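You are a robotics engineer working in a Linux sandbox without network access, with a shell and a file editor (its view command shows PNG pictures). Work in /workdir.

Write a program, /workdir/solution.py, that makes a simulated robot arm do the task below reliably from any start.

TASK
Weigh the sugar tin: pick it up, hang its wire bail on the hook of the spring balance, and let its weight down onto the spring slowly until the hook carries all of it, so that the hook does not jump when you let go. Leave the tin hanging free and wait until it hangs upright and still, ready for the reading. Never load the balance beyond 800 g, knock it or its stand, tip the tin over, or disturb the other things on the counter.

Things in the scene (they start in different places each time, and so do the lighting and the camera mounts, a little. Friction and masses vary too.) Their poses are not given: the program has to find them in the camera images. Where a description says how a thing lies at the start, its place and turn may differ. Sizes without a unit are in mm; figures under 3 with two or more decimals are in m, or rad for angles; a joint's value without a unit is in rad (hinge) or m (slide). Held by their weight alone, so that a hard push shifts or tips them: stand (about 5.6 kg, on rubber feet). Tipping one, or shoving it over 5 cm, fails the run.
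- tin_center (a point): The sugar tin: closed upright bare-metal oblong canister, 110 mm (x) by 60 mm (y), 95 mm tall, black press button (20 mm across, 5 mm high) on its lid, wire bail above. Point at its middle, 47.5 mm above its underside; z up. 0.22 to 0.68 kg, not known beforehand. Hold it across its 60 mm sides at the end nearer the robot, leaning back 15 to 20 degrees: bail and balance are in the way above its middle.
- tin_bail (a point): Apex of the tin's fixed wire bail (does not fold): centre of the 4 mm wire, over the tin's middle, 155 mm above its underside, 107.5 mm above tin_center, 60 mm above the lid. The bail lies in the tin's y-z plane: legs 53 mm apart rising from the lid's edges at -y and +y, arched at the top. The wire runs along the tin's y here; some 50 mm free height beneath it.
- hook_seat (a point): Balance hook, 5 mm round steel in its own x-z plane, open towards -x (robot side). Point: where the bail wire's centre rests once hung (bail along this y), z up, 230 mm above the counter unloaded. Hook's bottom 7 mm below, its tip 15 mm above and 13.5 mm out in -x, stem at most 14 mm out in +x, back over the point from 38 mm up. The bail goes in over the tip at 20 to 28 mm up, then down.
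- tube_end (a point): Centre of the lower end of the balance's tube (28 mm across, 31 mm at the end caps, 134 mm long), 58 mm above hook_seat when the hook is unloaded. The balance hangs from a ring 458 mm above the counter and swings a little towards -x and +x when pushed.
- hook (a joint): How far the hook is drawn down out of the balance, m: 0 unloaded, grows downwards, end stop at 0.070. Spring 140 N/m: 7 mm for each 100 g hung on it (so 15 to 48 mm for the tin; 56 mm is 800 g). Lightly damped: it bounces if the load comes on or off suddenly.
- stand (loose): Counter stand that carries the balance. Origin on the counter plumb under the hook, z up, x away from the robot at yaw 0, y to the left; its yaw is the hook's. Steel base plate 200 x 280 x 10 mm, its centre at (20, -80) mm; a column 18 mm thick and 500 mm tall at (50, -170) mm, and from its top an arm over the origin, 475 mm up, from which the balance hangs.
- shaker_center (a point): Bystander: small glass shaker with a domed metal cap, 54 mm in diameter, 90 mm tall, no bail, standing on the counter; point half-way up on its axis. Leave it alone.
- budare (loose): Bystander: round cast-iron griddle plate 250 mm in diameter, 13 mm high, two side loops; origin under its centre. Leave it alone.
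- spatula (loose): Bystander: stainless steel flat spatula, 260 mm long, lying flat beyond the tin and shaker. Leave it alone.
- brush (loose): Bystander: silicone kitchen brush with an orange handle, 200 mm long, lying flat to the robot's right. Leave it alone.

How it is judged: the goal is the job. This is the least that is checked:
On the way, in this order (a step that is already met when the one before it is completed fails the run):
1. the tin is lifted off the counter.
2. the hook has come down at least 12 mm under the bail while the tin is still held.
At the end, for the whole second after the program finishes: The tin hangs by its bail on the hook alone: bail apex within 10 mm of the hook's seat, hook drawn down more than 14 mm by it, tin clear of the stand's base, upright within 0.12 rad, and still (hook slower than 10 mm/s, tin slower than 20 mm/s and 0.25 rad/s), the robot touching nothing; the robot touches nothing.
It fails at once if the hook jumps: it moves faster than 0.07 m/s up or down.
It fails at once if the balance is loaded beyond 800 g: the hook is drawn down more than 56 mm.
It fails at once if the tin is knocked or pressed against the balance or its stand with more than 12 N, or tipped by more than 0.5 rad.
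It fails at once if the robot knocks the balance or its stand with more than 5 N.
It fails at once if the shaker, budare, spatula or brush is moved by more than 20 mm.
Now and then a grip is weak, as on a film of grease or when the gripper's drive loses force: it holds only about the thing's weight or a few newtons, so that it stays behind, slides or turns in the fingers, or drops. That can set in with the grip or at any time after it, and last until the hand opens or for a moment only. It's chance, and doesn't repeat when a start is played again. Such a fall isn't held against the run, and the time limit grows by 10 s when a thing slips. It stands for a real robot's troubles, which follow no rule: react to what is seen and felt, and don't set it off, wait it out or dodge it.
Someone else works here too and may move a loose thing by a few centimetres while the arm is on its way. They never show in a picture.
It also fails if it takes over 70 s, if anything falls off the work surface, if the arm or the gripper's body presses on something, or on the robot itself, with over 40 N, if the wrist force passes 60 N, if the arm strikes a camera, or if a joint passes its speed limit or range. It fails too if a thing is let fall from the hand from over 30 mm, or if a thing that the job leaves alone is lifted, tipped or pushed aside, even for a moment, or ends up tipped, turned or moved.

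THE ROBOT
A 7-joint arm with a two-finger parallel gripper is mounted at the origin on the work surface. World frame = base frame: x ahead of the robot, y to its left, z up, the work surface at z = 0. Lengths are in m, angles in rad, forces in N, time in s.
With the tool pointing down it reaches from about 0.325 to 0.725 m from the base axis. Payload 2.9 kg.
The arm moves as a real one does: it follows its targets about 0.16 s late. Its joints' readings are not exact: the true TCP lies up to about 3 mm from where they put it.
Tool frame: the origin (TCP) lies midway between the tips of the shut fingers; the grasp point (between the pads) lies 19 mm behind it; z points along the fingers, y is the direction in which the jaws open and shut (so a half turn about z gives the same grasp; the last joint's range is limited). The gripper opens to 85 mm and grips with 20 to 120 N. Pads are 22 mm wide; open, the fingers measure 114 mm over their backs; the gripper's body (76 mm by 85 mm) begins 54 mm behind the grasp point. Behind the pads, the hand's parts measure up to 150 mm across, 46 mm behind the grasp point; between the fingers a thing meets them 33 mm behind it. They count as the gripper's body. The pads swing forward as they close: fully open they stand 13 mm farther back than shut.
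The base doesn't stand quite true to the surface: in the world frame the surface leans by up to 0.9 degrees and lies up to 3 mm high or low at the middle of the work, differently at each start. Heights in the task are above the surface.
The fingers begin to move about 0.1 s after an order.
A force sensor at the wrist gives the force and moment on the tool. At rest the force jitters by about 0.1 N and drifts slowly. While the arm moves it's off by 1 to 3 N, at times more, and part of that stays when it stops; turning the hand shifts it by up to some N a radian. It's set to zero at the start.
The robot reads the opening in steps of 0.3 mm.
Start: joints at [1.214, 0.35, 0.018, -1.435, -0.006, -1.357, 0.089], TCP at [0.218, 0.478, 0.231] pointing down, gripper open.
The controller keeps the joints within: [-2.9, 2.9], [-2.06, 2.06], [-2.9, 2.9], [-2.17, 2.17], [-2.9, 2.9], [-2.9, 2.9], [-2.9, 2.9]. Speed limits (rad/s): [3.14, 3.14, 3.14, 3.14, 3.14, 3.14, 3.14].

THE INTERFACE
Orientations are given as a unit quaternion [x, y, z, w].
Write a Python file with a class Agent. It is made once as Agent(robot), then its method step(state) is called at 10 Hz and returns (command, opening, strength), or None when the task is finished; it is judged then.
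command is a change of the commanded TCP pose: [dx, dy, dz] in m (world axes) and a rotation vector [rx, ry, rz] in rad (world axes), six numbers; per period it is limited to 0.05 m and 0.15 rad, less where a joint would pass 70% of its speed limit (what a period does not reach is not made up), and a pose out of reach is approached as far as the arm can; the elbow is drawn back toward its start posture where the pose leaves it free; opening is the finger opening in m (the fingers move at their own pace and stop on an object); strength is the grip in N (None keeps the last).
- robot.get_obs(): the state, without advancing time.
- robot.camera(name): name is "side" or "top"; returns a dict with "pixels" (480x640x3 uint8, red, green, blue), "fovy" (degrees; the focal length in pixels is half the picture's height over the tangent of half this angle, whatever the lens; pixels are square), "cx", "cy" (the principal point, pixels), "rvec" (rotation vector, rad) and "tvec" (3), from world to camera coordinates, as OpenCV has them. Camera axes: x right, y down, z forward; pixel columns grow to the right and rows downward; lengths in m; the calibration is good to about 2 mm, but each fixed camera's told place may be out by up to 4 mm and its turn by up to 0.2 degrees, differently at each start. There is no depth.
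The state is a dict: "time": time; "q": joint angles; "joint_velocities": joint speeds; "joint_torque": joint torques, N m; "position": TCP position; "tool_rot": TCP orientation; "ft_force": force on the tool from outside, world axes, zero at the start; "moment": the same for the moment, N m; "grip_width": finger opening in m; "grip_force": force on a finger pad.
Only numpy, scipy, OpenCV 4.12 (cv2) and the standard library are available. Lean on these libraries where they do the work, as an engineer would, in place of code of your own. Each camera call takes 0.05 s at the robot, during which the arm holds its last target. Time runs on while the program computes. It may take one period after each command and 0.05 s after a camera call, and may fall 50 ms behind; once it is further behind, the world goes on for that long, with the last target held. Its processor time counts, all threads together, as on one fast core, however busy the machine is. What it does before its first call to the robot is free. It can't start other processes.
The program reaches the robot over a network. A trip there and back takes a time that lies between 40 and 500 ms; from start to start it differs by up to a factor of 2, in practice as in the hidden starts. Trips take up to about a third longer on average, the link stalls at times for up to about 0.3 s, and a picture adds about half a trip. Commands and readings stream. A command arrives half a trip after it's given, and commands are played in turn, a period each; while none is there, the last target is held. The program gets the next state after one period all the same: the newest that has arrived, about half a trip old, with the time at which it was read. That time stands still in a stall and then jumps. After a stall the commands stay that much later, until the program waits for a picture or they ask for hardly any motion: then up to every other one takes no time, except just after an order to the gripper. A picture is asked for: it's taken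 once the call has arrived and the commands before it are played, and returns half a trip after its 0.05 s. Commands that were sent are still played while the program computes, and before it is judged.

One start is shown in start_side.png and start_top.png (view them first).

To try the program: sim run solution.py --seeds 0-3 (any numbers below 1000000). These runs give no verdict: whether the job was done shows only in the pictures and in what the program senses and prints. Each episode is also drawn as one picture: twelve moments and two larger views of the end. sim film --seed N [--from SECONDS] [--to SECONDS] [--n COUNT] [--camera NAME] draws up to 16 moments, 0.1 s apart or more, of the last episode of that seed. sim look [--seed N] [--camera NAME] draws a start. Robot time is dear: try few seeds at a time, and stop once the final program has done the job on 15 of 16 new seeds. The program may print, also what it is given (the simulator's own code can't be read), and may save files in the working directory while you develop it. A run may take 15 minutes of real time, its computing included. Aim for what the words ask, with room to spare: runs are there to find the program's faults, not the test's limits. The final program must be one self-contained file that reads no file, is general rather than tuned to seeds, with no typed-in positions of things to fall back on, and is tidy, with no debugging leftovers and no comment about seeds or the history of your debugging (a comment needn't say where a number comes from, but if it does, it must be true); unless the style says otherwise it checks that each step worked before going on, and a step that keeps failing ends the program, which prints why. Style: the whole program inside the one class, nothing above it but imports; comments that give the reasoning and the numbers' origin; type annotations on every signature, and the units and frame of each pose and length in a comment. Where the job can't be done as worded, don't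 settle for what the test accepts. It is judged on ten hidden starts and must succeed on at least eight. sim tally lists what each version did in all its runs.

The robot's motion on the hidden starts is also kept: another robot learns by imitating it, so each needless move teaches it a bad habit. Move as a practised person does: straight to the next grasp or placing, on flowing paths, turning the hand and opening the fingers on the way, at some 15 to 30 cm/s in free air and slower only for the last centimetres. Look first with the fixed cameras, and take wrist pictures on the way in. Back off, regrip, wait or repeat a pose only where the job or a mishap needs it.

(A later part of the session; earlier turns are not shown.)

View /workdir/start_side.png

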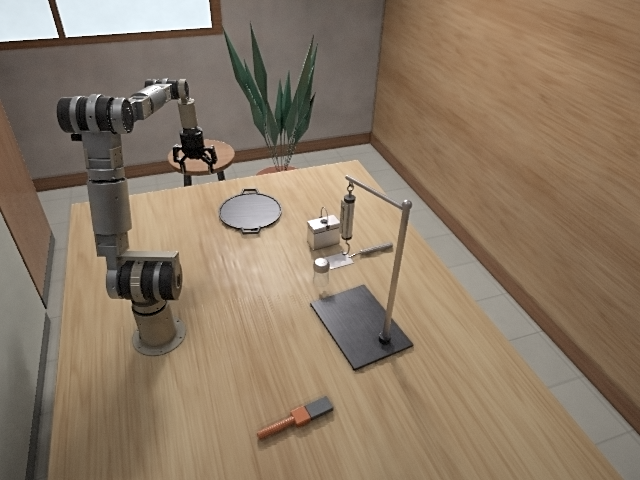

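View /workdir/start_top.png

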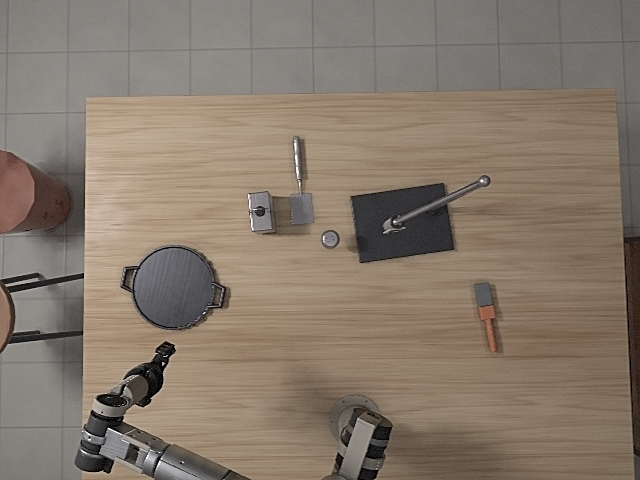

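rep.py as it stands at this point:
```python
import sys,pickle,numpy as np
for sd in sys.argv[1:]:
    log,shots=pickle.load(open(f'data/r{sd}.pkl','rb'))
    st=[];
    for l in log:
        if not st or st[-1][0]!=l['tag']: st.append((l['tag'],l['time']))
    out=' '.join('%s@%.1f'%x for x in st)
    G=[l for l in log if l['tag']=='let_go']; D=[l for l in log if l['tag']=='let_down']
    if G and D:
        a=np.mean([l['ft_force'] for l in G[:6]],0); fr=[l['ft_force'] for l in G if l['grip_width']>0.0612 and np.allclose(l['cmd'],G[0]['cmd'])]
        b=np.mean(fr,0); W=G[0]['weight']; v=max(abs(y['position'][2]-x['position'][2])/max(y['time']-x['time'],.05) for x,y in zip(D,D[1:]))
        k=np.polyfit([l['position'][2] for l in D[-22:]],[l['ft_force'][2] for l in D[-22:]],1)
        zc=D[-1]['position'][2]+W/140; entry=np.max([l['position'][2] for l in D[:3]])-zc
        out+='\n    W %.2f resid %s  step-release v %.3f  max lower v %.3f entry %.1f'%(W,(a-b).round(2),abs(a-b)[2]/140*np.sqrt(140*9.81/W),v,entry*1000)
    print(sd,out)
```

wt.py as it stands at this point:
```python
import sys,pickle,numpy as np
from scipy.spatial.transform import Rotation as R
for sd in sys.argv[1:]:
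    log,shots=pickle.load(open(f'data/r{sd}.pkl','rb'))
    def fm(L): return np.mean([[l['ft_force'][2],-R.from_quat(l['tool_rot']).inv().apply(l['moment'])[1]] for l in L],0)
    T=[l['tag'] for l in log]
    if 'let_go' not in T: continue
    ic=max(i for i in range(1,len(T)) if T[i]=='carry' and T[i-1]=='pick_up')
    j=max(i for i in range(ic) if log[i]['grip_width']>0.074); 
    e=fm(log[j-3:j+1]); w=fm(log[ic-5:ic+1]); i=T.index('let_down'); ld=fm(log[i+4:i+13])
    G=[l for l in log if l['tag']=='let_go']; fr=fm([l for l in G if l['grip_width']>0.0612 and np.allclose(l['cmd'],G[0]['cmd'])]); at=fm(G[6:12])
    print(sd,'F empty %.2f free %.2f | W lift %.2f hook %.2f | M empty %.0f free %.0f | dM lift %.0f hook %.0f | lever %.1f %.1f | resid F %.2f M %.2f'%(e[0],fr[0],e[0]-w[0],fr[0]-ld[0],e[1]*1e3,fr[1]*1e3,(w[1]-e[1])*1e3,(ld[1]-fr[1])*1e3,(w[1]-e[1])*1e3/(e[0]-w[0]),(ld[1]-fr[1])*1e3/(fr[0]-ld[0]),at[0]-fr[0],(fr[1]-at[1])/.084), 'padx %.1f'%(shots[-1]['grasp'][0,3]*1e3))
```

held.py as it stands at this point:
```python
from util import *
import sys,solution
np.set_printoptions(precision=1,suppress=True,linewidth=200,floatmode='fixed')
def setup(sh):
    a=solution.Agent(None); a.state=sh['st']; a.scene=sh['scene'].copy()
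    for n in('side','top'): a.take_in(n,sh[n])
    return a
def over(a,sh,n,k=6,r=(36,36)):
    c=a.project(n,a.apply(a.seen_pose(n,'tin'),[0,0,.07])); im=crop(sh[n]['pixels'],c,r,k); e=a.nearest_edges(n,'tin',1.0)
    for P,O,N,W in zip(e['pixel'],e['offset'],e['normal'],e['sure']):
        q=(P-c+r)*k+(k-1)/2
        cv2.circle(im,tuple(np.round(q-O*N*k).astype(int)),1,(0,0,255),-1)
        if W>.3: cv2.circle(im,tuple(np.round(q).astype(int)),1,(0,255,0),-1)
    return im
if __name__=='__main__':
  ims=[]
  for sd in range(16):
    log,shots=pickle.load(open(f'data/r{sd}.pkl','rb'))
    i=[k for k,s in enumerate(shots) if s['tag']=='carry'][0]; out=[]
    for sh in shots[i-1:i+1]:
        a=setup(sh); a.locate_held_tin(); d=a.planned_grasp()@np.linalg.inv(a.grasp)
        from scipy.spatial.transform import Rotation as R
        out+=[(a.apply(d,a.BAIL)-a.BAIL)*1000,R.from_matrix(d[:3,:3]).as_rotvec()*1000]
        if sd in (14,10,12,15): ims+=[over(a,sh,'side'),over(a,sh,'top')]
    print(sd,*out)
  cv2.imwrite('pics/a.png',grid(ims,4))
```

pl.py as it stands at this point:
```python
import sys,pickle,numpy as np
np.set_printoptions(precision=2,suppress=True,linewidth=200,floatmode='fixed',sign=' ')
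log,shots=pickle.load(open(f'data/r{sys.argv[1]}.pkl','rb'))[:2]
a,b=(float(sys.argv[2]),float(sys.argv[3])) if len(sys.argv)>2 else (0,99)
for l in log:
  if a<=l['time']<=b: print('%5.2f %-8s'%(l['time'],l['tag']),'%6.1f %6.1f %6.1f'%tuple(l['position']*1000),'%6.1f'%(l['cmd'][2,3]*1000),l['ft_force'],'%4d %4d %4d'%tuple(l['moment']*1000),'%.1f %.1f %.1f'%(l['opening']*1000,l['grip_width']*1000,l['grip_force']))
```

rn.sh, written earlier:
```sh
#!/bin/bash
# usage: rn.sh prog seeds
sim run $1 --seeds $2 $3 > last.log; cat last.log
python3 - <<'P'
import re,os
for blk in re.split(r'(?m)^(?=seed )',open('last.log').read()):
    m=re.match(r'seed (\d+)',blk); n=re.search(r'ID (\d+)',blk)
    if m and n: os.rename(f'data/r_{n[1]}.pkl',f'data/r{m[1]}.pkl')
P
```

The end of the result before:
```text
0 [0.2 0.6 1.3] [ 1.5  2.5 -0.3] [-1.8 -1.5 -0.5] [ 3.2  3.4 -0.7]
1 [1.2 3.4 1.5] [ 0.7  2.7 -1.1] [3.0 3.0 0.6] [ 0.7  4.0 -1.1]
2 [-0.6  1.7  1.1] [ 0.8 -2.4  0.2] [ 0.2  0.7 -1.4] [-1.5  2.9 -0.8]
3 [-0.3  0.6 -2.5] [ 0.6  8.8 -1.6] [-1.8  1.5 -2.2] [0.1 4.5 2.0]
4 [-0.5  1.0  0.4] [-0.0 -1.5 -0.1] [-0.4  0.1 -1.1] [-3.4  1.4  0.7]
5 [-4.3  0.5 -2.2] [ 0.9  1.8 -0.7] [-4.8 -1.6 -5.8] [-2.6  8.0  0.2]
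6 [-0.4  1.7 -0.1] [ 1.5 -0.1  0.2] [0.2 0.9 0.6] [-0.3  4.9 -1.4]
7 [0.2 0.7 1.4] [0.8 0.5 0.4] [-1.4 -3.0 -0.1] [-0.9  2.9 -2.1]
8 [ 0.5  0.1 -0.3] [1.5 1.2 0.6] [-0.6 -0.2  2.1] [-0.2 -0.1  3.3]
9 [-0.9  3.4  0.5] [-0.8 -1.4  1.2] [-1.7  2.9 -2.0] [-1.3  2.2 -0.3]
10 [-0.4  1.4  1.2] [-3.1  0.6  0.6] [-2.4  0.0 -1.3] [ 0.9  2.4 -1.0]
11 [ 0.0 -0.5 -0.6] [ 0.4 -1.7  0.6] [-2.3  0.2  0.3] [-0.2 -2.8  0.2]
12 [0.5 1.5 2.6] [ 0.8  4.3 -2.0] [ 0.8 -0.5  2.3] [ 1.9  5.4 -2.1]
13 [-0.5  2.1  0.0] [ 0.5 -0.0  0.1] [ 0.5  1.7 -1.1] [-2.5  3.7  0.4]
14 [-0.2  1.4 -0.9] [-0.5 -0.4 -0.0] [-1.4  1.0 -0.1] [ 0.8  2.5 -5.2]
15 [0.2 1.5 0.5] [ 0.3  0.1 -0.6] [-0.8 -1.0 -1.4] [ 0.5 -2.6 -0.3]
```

```bash
cd /workdir; ./rn.sh dev.py 0,2,5,9,10,14 | grep -v -e drawn -e ID; python3 rep.py 0 2 5 9 10 14; python3 wt.py 0 2 5 9 10 14; python3 held.py | grep -E "^(0|2|5|9|10|14) "
```

```text
seed 0: ran (24.37 s, 0.33 s of it while the program computed)
  peaks (forces smoothed over 0.04 s; joint_speed as a share of its limit): {'wrist_N': 8.1, 'joint_speed': 0.19}
  printed:
    The tin hangs still, 0.02 rad from upright, and draws the hook down 25 mm: about 357 g.
    t0.80 s0.83 t0.79 t0.79 t0.79 s0.84 s0.81 t0.75 t0.74 t0.80
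seed 2: ran (26.6 s, 0.33 s of it while the program computed)
  peaks (forces smoothed over 0.04 s; joint_speed as a share of its limit): {'wrist_N': 8.33, 'joint_speed': 0.23}; upsets: ['tin was moved 19 mm at 2.3 s']
  printed:
    The tin hangs still, 0.00 rad from upright, and draws the hook down 44 mm: about 626 g.
    t0.81 s0.89 t0.78 t0.76 t0.79 s0.89 s0.88 t0.78 t0.80 t0.76
seed 5: ran (22.45 s, 0.32 s of it while the program computed)
  peaks (forces smoothed over 0.04 s; joint_speed as a share of its limit): {'wrist_N': 10.01, 'joint_speed': 0.33}
  printed:
    The tin hangs still, 0.02 rad from upright, and draws the hook down 44 mm: about 630 g.
    t0.87 s0.86 t0.85 t0.80 t0.80 s0.86 s0.85 t0.88 t0.86 t0.88
seed 9: ran (21.52 s, 0.35 s of it while the program computed)
  peaks (forces smoothed over 0.04 s; joint_speed as a share of its limit): {'wrist_N': 13.59, 'joint_speed': 0.2}; upsets: ['tin was moved 22 mm at 2.5 s']
  printed:
    The tin hangs still, 0.02 rad from upright, and draws the hook down 45 mm: about 636 g.
    t0.79 s0.84 t0.78 t0.72 t0.71 s0.85 s0.82 t0.81 t0.87 t0.80
seed 10: ran (28.37 s, 0.55 s of it while the program computed)
  peaks (forces smoothed over 0.04 s; joint_speed as a share of its limit): {'wrist_N': 7.03, 'joint_speed': 0.21}
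  printed:
    4.6 s: the grip has gone weak.
    The tin hangs still, 0.02 rad from upright, and draws the hook down 24 mm: about 348 g.
    t0.70 s0.86 t0.72 t0.72 t0.72 t0.66 t0.70 t0.73 t0.75 s0.87 s0.84 t0.71 t0.73 t0.73
seed 14: ran (22.44 s, 0.3 s of it while the program computed)
  peaks (forces smoothed over 0.04 s; joint_speed as a share of its limit): {'wrist_N': 10.56, 'joint_speed': 0.22}
  printed:
    The tin hangs still, 0.01 rad from upright, and draws the hook down 17 mm: about 238 g.
    t0.81 s0.84 t0.79 t0.79 t0.75 s0.84 s0.82 t0.92 t0.92 t0.90
6 run
0 pick_up@0.0 carry@6.3 thread_on@9.1 let_down@10.9 let_go@14.3 watch@18.5
    W 3.81 resid [-0.33 -0.52 -0.08]  step-release v 0.011  max lower v 0.031 entry 24.0
2 pick_up@0.0 carry@6.6 thread_on@9.8 let_down@11.5 let_go@15.7 watch@20.8
    W 6.10 resid [-0.16 -0.76  0.31]  step-release v 0.033  max lower v 0.032 entry 26.6
5 pick_up@0.0 carry@7.4 thread_on@9.3 let_down@11.1 let_go@15.3 watch@19.1
    W 6.09 resid [-0.35 -0.78  0.35]  step-release v 0.038  max lower v 0.032 entry 26.7
9 pick_up@0.0 carry@6.4 thread_on@8.3 let_down@10.1 let_go@14.5 watch@18.2
    W 6.12 resid [-0.07  0.62 -0.18]  step-release v 0.019  max lower v 0.030 entry 26.9
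10 pick_up@0.0 recover@4.6 pick_up@7.8 carry@12.9 thread_on@16.6 let_down@18.4 let_go@21.7 watch@25.2
    W 3.56 resid [-0.07 -0.33  0.06]  step-release v 0.008  max lower v 0.028 entry 25.3
14 pick_up@0.0 carry@7.0 thread_on@9.1 let_down@10.8 let_go@13.4 watch@19.0
    W 2.31 resid [-0.2   0.29  0.08]  step-release v 0.013  max lower v 0.030 entry 22.8
0 F empty -0.06 free 0.15 | W lift 3.71 hook 4.00 | M empty 186 free 191 | dM lift 337 hook 338 | lever 90.8 84.5 | resid F -0.02 M -0.17 padx -26.8
2 F empty 0.03 free -0.19 | W lift 6.27 hook 5.98 | M empty 205 free 234 | dM lift 521 hook 515 | lever 83.1 86.1 | resid F 0.25 M 0.13 padx -29.2
5 F empty -0.04 free -0.24 | W lift 6.06 hook 5.66 | M empty 174 free 175 | dM lift 530 hook 545 | lever 87.5 96.3 | resid F 0.32 M -0.27 padx -26.6
9 F empty -0.15 free -0.16 | W lift 6.49 hook 6.19 | M empty 190 free 194 | dM lift 545 hook 535 | lever 83.9 86.5 | resid F -0.19 M -0.10 padx -25.8
10 F empty 0.06 free -0.17 | W lift 3.51 hook 3.49 | M empty 194 free 178 | dM lift 279 hook 331 | lever 79.6 94.7 | resid F 0.01 M -0.12 padx -27.1
14 F empty -0.26 free -0.21 | W lift 2.33 hook 2.12 | M empty 199 free 215 | dM lift 204 hook 193 | lever 87.5 90.7 | resid F 0.07 M 0.05 padx -27.7
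0 [ 0.2  1.0 -0.4] [1.1 1.8 0.6] [-1.9 -0.5 -0.7] [ 2.0  4.6 -1.2]
2 [0.0 1.7 1.0] [1.7 4.0 0.5] [ 0.3  1.2 -1.6] [-1.7  3.9 -1.3]
5 [0.2 0.3 0.6] [ 0.7  2.8 -0.6] [-2.9 -1.6 -1.6] [-2.6 -3.2  0.6]
9 [-1.0  4.0 -2.7] [0.3 3.4 0.4] [-2.6  4.3 -4.9] [-1.4  9.6  0.2]
10 [-0.6  2.0 -2.4] [-0.7  4.6 -0.8] [-1.0  0.7 -5.3] [ 1.2  9.4 -1.9]
14 [ 0.3  2.0 -0.9] [-0.4  1.6 -0.2] [-1.2  0.5  2.0] [ 0.3  2.3 -4.2]
```

```bash
cd /workdir; cat > inj.sh <<'E'
#!/bin/bash
sed "s/INJECT=None/INJECT=$1/" dev.py > inj.py; ./rn.sh inj.py $2 | grep -v -e ID
E
chmod +x inj.sh; ./inj.sh "('carry',1.4,99,0.0603)" 4; ./inj.sh "('carry',1.4,0.3,0.0603)" 7;  python3 pl.py 4 7.8 11 | cut -c1-100;  python3 pl.py 7 7.5 14 | cut -c1-100
```

```text
seed 4: ran (14.06 s, 0.59 s of it while the program computed)
  peaks (forces smoothed over 0.04 s; joint_speed as a share of its limit): {'wrist_N': 9.91, 'joint_speed': 0.71}
  printed:
    8.5 s: the grip has gone weak.
    Giving up: the tin is not standing upright anywhere near where it was.
    t0.87 s0.88 t0.87 t0.84 t0.84 s0.88 t0.65 t0.77 t0.13 t0.45
seed 4 drawn, picture: /workdir/pics/film_44_4.png
1 run
seed 7: ran (24.07 s, 0.34 s of it while the program computed)
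  peaks (forces smoothed over 0.04 s; joint_speed as a share of its limit): {'wrist_N': 10.25, 'joint_speed': 0.25}
  printed:
    8.0 s: the grip has gone weak.
    9.7 s: the wrist feels a force that should not be there.
    The tin hangs still, 0.02 rad from upright, and draws the hook down 32 mm: about 454 g.
    t0.81 s0.84 t0.81 t0.74 t0.76 s0.85 t0.76 t0.76 t0.83 t0.82 s0.83 t0.82 t0.82 t0.78
seed 7 drawn, picture: /workdir/pics/film_45_7.png
1 run
 7.85 carry     457.0  210.4  164.4  161.3 [ 0.62  0.61 -3.69]  100  580   35 50.0 59.4 60.4
 7.96 carry     461.4  183.9  165.0  161.3 [-0.16  1.45 -4.40]   80  614  -10 50.0 59.4 60.4
 8.05 carry     466.1  162.1  165.4  161.3 [ 0.50 -0.00 -4.01]  100  598   -6 50.0 59.4 60.4
 8.16 carry     471.6  136.2  165.5  161.2 [ 0.73 -0.94 -4.34]   81  602    3 50.0 59.4 60.4
 8.26 carry     476.6  112.2  165.5  161.1 [ 0.62  0.74 -3.94]   88  598    4 50.0 59.4 60.4
 8.36 carry     481.5   88.3  165.4  160.9 [ 0.25  1.17 -4.24]  104  550    4 50.0 59.4 60.4
 8.46 recover   485.9   63.9  165.1  160.9 [ 0.10  1.14  0.97]   54  129   11 50.0 60.3 0.0
 8.55 recover   488.4   42.1  164.5  160.9 [-0.06 -0.12 -1.76]   31  165    6 50.0 60.3 6.8
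 8.66 recover   492.4   18.8  165.9  160.9 [ 1.88 -1.16 -1.02]   90  151   23 50.0 60.3 6.5
 9.04 recover   494.0   15.2  162.6  160.9 [-0.77 -0.25  2.38]  -71  193  -52 50.0 60.3 1.2
 9.14 recover   494.4   14.7  162.4  161.0 [ 0.47 -0.23  0.70]   10  156   -5 50.0 60.3 0.2
 9.23 recover   493.7   15.6  161.7  161.2 [ 0.78 -0.41  2.67] -124  105  -43 50.0 60.3 1.3
 9.33 recover   487.3   15.1  160.1  161.4 [ 0.88  0.33  0.01]   30  164  -11 50.0 60.3 0.1
 9.44 recover   476.3   16.6  160.5  161.6 [ 1.12  0.44  0.30]   13  150    8 50.0 60.3 0.0
 9.54 recover   462.1   20.1  161.0  161.8 [ 0.68  0.34  0.72]   49  175   12 50.0 60.3 0.0
 9.64 recover   445.0   22.5  161.6  145.1 [ 1.17  0.43  0.59]   25  166    3 50.0 60.3 0.0
 9.74 recover   427.1   25.3  162.2  125.6 [ 0.00 -0.58  1.31]   10  186   -7 50.0 60.3 0.0
 9.83 recover   414.4   28.9  157.5  107.2 [ 0.26  0.16  0.63]   38  192   -4 50.0 60.3 0.0
 9.94 recover   408.0   30.8  144.4   92.2 [ 0.27  0.02  0.98]   38  198   16 50.0 60.3 0.0
10.04 recover   405.7   30.9  127.1   82.4 [-1.06 -0.07 -0.76]   41  191   -1 50.0 60.3 0.0
10.14 recover   403.9   31.7  109.4   78.0 [-0.96  0.44  2.82]   83  133   18 50.0 60.3 1.8
10.24 recover   406.0   32.8   96.8   76.9 [ 1.59  1.78  1.32]  194 -117    1 50.0 60.3 0.9
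10.33 recover   404.7   32.0   87.9   76.9 [ 1.07  0.81  1.66]  196 -103   -3 60.5 60.3 1.0
10.44 recover   404.9   31.5   82.6   76.9 [ 1.45  1.52  2.53]  270 -128    5 60.8 60.3 1.1
10.53 recover   404.5   30.0   80.2   76.9 [ 1.24  1.16  2.24]  243  -96   14 61.1 60.6 1.0
10.63 recover   403.5   28.1   78.6   76.9 [ 0.98  0.89  1.82]  220  -56    0 61.7 60.9 0.9
10.73 recover   403.3   27.2   78.0   76.9 [ 1.34  1.17  2.28]  252  -82   26 62.4 61.2 1.0
10.84 recover   403.1   26.7   77.7   76.9 [ 1.53  1.00  2.56]  243 -116   -1 63.4 61.8 1.1
10.94 recover   403.0   26.3   77.5   76.9 [ 1.28  1.00  1.90]  193  -64  -13 85.0 62.4 0.9
 7.57 carry     479.4  125.9  164.9  160.2 [ 0.38  0.27 -3.58]  -31  595   20 50.0 59.7 60.0
 7.67 carry     473.4  100.7  163.9  159.7 [ 0.01  0.94 -5.18]  -46  639    3 50.0 59.7 60.0
 7.77 carry     467.2   76.1  162.7  159.1 [ 0.52 -0.23 -4.52]  -16  632  -11 50.0 59.7 60.0
 7.87 carry     461.3   52.0  161.7  158.3 [ 0.58  0.67 -3.87]   -1  634    9 50.0 59.7 60.0
 7.97 recover   456.0   28.0  160.9  158.3 [-0.13 -0.35 -3.48]    3  662    0 50.0 60.3 13.5
 8.07 recover   450.7    2.1  160.2  158.3 [-0.84  0.27 -3.91]    5  636  -23 50.0 60.3 11.9
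 8.17 carry     447.0  -18.2  159.8  159.5 [-0.24 -1.86 -5.74] -166  639  -86 50.0 59.4 62.6
 8.52 carry     445.0  -21.0  158.7  163.3 [-0.59 -0.43 -4.47]   -4  671  -18 50.0 59.4 62.6
 8.62 carry     444.9  -22.5  158.8  165.6 [-0.54 -0.44 -4.62]   10  712   -6 50.0 59.4 62.6
 8.71 carry     444.5  -22.1  159.8  165.6 [ 0.60 -0.29 -4.68]   36  555    4 50.0 59.4 62.6
 8.82 carry     442.1  -22.9  161.6  165.3 [ 0.04  2.66 -4.33]  294  602  107 50.0 59.4 62.6
 8.93 carry     439.1  -36.8  164.2  165.0 [-0.40  0.33 -4.80]  133  607   28 50.0 59.4 62.6
 9.02 carry     436.2  -53.3  166.4  164.1 [ 0.24  0.61 -4.27]   88  592   16 50.0 59.4 62.6
 9.12 carry     431.3  -73.3  167.5  162.3 [ 0.54  0.00 -5.18]  127  609   11 50.0 59.4 62.5
 9.22 carry     424.8  -94.7  167.0  160.2 [ 0.40 -0.21 -5.66]  114  624    3 50.0 59.4 62.5
 9.32 carry     417.3 -116.6  164.7  158.2 [-0.89 -0.39 -5.19]  119  794   -8 50.0 59.4 62.5
 9.41 carry     414.6 -136.7  163.0  156.9 [-0.72  0.12 -4.38]  113  626   -8 50.0 59.4 62.6
 9.52 carry     414.2 -159.3  161.3  156.2 [-0.40 -0.66 -4.39]  109  617  -18 50.0 59.4 62.5
 9.62 carry     413.8 -177.5  159.7  156.1 [-0.13  0.48 -4.26]  116  598  -14 50.0 59.4 62.5
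 9.72 recover   412.2 -193.4  158.6  156.1 [-0.68 -2.84 -4.71] -124  691  -99 50.0 59.4 62.5
 9.82 recover   413.2 -199.0  157.8  156.1 [ 0.01 -0.50 -4.60]  154  577  -14 50.0 59.4 62.7
 9.91 carry     414.8 -200.1  157.2  156.5 [ 0.11 -0.40 -4.31]  141  602    4 50.0 59.4 62.7
10.27 carry     418.6 -196.0  156.3  156.3 [-0.15 -0.05 -4.59]  151  599   -2 50.0 59.4 62.7
10.37 carry     419.1 -195.3  156.1  154.5 [-0.28  0.23 -4.65]  271  574  139 50.0 59.4 62.5
10.47 carry     418.7 -196.8  155.9  152.6 [-0.36  0.07 -4.67]  177  653   10 50.0 59.4 62.7
10.57 carry     418.7 -197.7  155.5  151.4 [-0.12 -0.00 -4.42]  142  607   14 50.0 59.4 62.7
10.67 carry     420.1 -199.1  155.5  151.0 [-0.13  0.05 -4.07]  144  582   11 50.0 59.4 62.7
10.78 carry     421.9 -200.6  155.7  151.0 [-0.00 -0.45 -3.89]  139  568    3 50.0 59.4 62.7
10.87 thread_on  421.8 -200.8  154.4  150.7 [-0.29 -0.11 -4.38]  166  623   18 50.0 59.4 62.7
11.28 thread_on  420.8 -199.8  151.4  149.7 [ 0.02 -0.12 -4.47]  170  618   17 50.0 59.4 62.7
11.37 thread_on  420.7 -199.7  151.1  148.9 [ 0.03 -0.13 -4.56]  167  608    3 50.0 59.4 62.7
11.37 thread_on  420.7 -199.7  151.1  148.5 [ 0.03 -0.13 -4.56]  167  608    3 50.0 59.4 62.7
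11.37 thread_on  420.7 -199.7  151.1  148.5 [ 0.03 -0.13 -4.56]  167  608    3 50.0 59.4 62.7
11.68 thread_on  421.3 -200.7  150.2  148.5 [ 0.18 -0.50 -4.43]  158  597   -4 50.0 59.4 62.7
11.78 thread_on  421.4 -200.9  149.4  148.5 [ 0.04 -0.44 -4.58]  157  587    2 50.0 59.4 62.7
11.88 thread_on  421.2 -201.4  146.8  148.5 [-1.75  0.87 -5.45]  237  788   16 50.0 59.4 62.6
11.93 thread_on  422.4 -202.2  146.3  148.6 [-0.68 -0.07 -5.19]  195  743    8 50.0 59.4 62.7
12.08 thread_on  433.2 -205.3  147.9  148.6 [-0.17 -0.14 -4.71]  146  603    7 50.0 59.4 62.7
12.19 thread_on  440.5 -207.2  148.4  148.6 [ 0.05 -0.09 -4.20]  163  610    0 50.0 59.4 62.7
12.29 thread_on  446.9 -208.7  148.5  148.6 [-0.02 -0.12 -4.75]  159  611    5 50.0 59.4 62.7
12.38 thread_on  452.8 -210.3  148.7  148.6 [-0.59 -0.00 -4.47]  161  615    4 50.0 59.4 62.7
12.48 thread_on  459.2 -211.9  148.7  148.6 [-0.61 -0.19 -4.60]  157  616    8 50.0 59.4 62.7
12.59 let_down  465.6 -213.5  148.8  146.6 [-0.12 -0.09 -5.09]  152  611    3 50.0 59.4 62.7
12.68 let_down  470.3 -214.4  148.8  144.6 [ 0.32  0.37 -4.44]  159  583   17 50.0 59.4 62.7
12.79 let_down  474.2 -214.9  148.7  142.6 [-0.03 -0.13 -4.40]  149  620    7 50.0 59.4 62.7
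12.88 let_down  475.9 -215.6  148.7  140.6 [-0.18  0.06 -4.29]  159  603   10 50.0 59.4 62.7
12.98 let_down  476.5 -216.0  148.4  138.6 [-0.39  0.16 -4.49]  150  647   16 50.0 59.4 62.7
13.08 let_down  477.0 -216.1  147.7  136.6 [-0.62  0.17 -4.46]  191  692   25 50.0 59.4 62.7
13.18 let_down  479.2 -217.0  147.7  134.6 [ 0.30 -0.16 -3.87]  146  536    4 50.0 59.4 62.7
13.28 let_down  478.9 -217.0  145.3  132.6 [ 0.16 -0.19 -4.43]  158  637    3 50.0 59.4 62.7
13.38 let_down  478.1 -216.8  142.5  130.6 [-0.36 -0.49 -4.64]  160  635    0 50.0 59.4 62.7
13.48 let_down  477.7 -216.7  140.1  128.6 [-0.05 -0.28 -4.56]  160  618   15 50.0 59.4 62.7
13.58 let_down  477.4 -216.6  137.8  126.6 [ 0.10 -0.38 -4.59]  158  613   16 50.0 59.4 62.7
13.68 let_down  477.3 -216.6  135.6  124.6 [-0.22 -0.39 -4.55]  162  619   10 50.0 59.4 62.7
13.78 let_down  477.2 -216.5  133.5  122.6 [-0.20 -0.23 -4.50]  146  625    4 50.0 59.4 62.7
13.88 let_down  477.2 -216.5  131.5  120.6 [-0.26 -0.08 -4.55]  155  613    5 50.0 59.4 62.7
13.98 let_down  477.2 -216.5  129.5  118.6 [-0.08 -0.04 -4.74]  147  603    3 50.0 59.4 62.7
```

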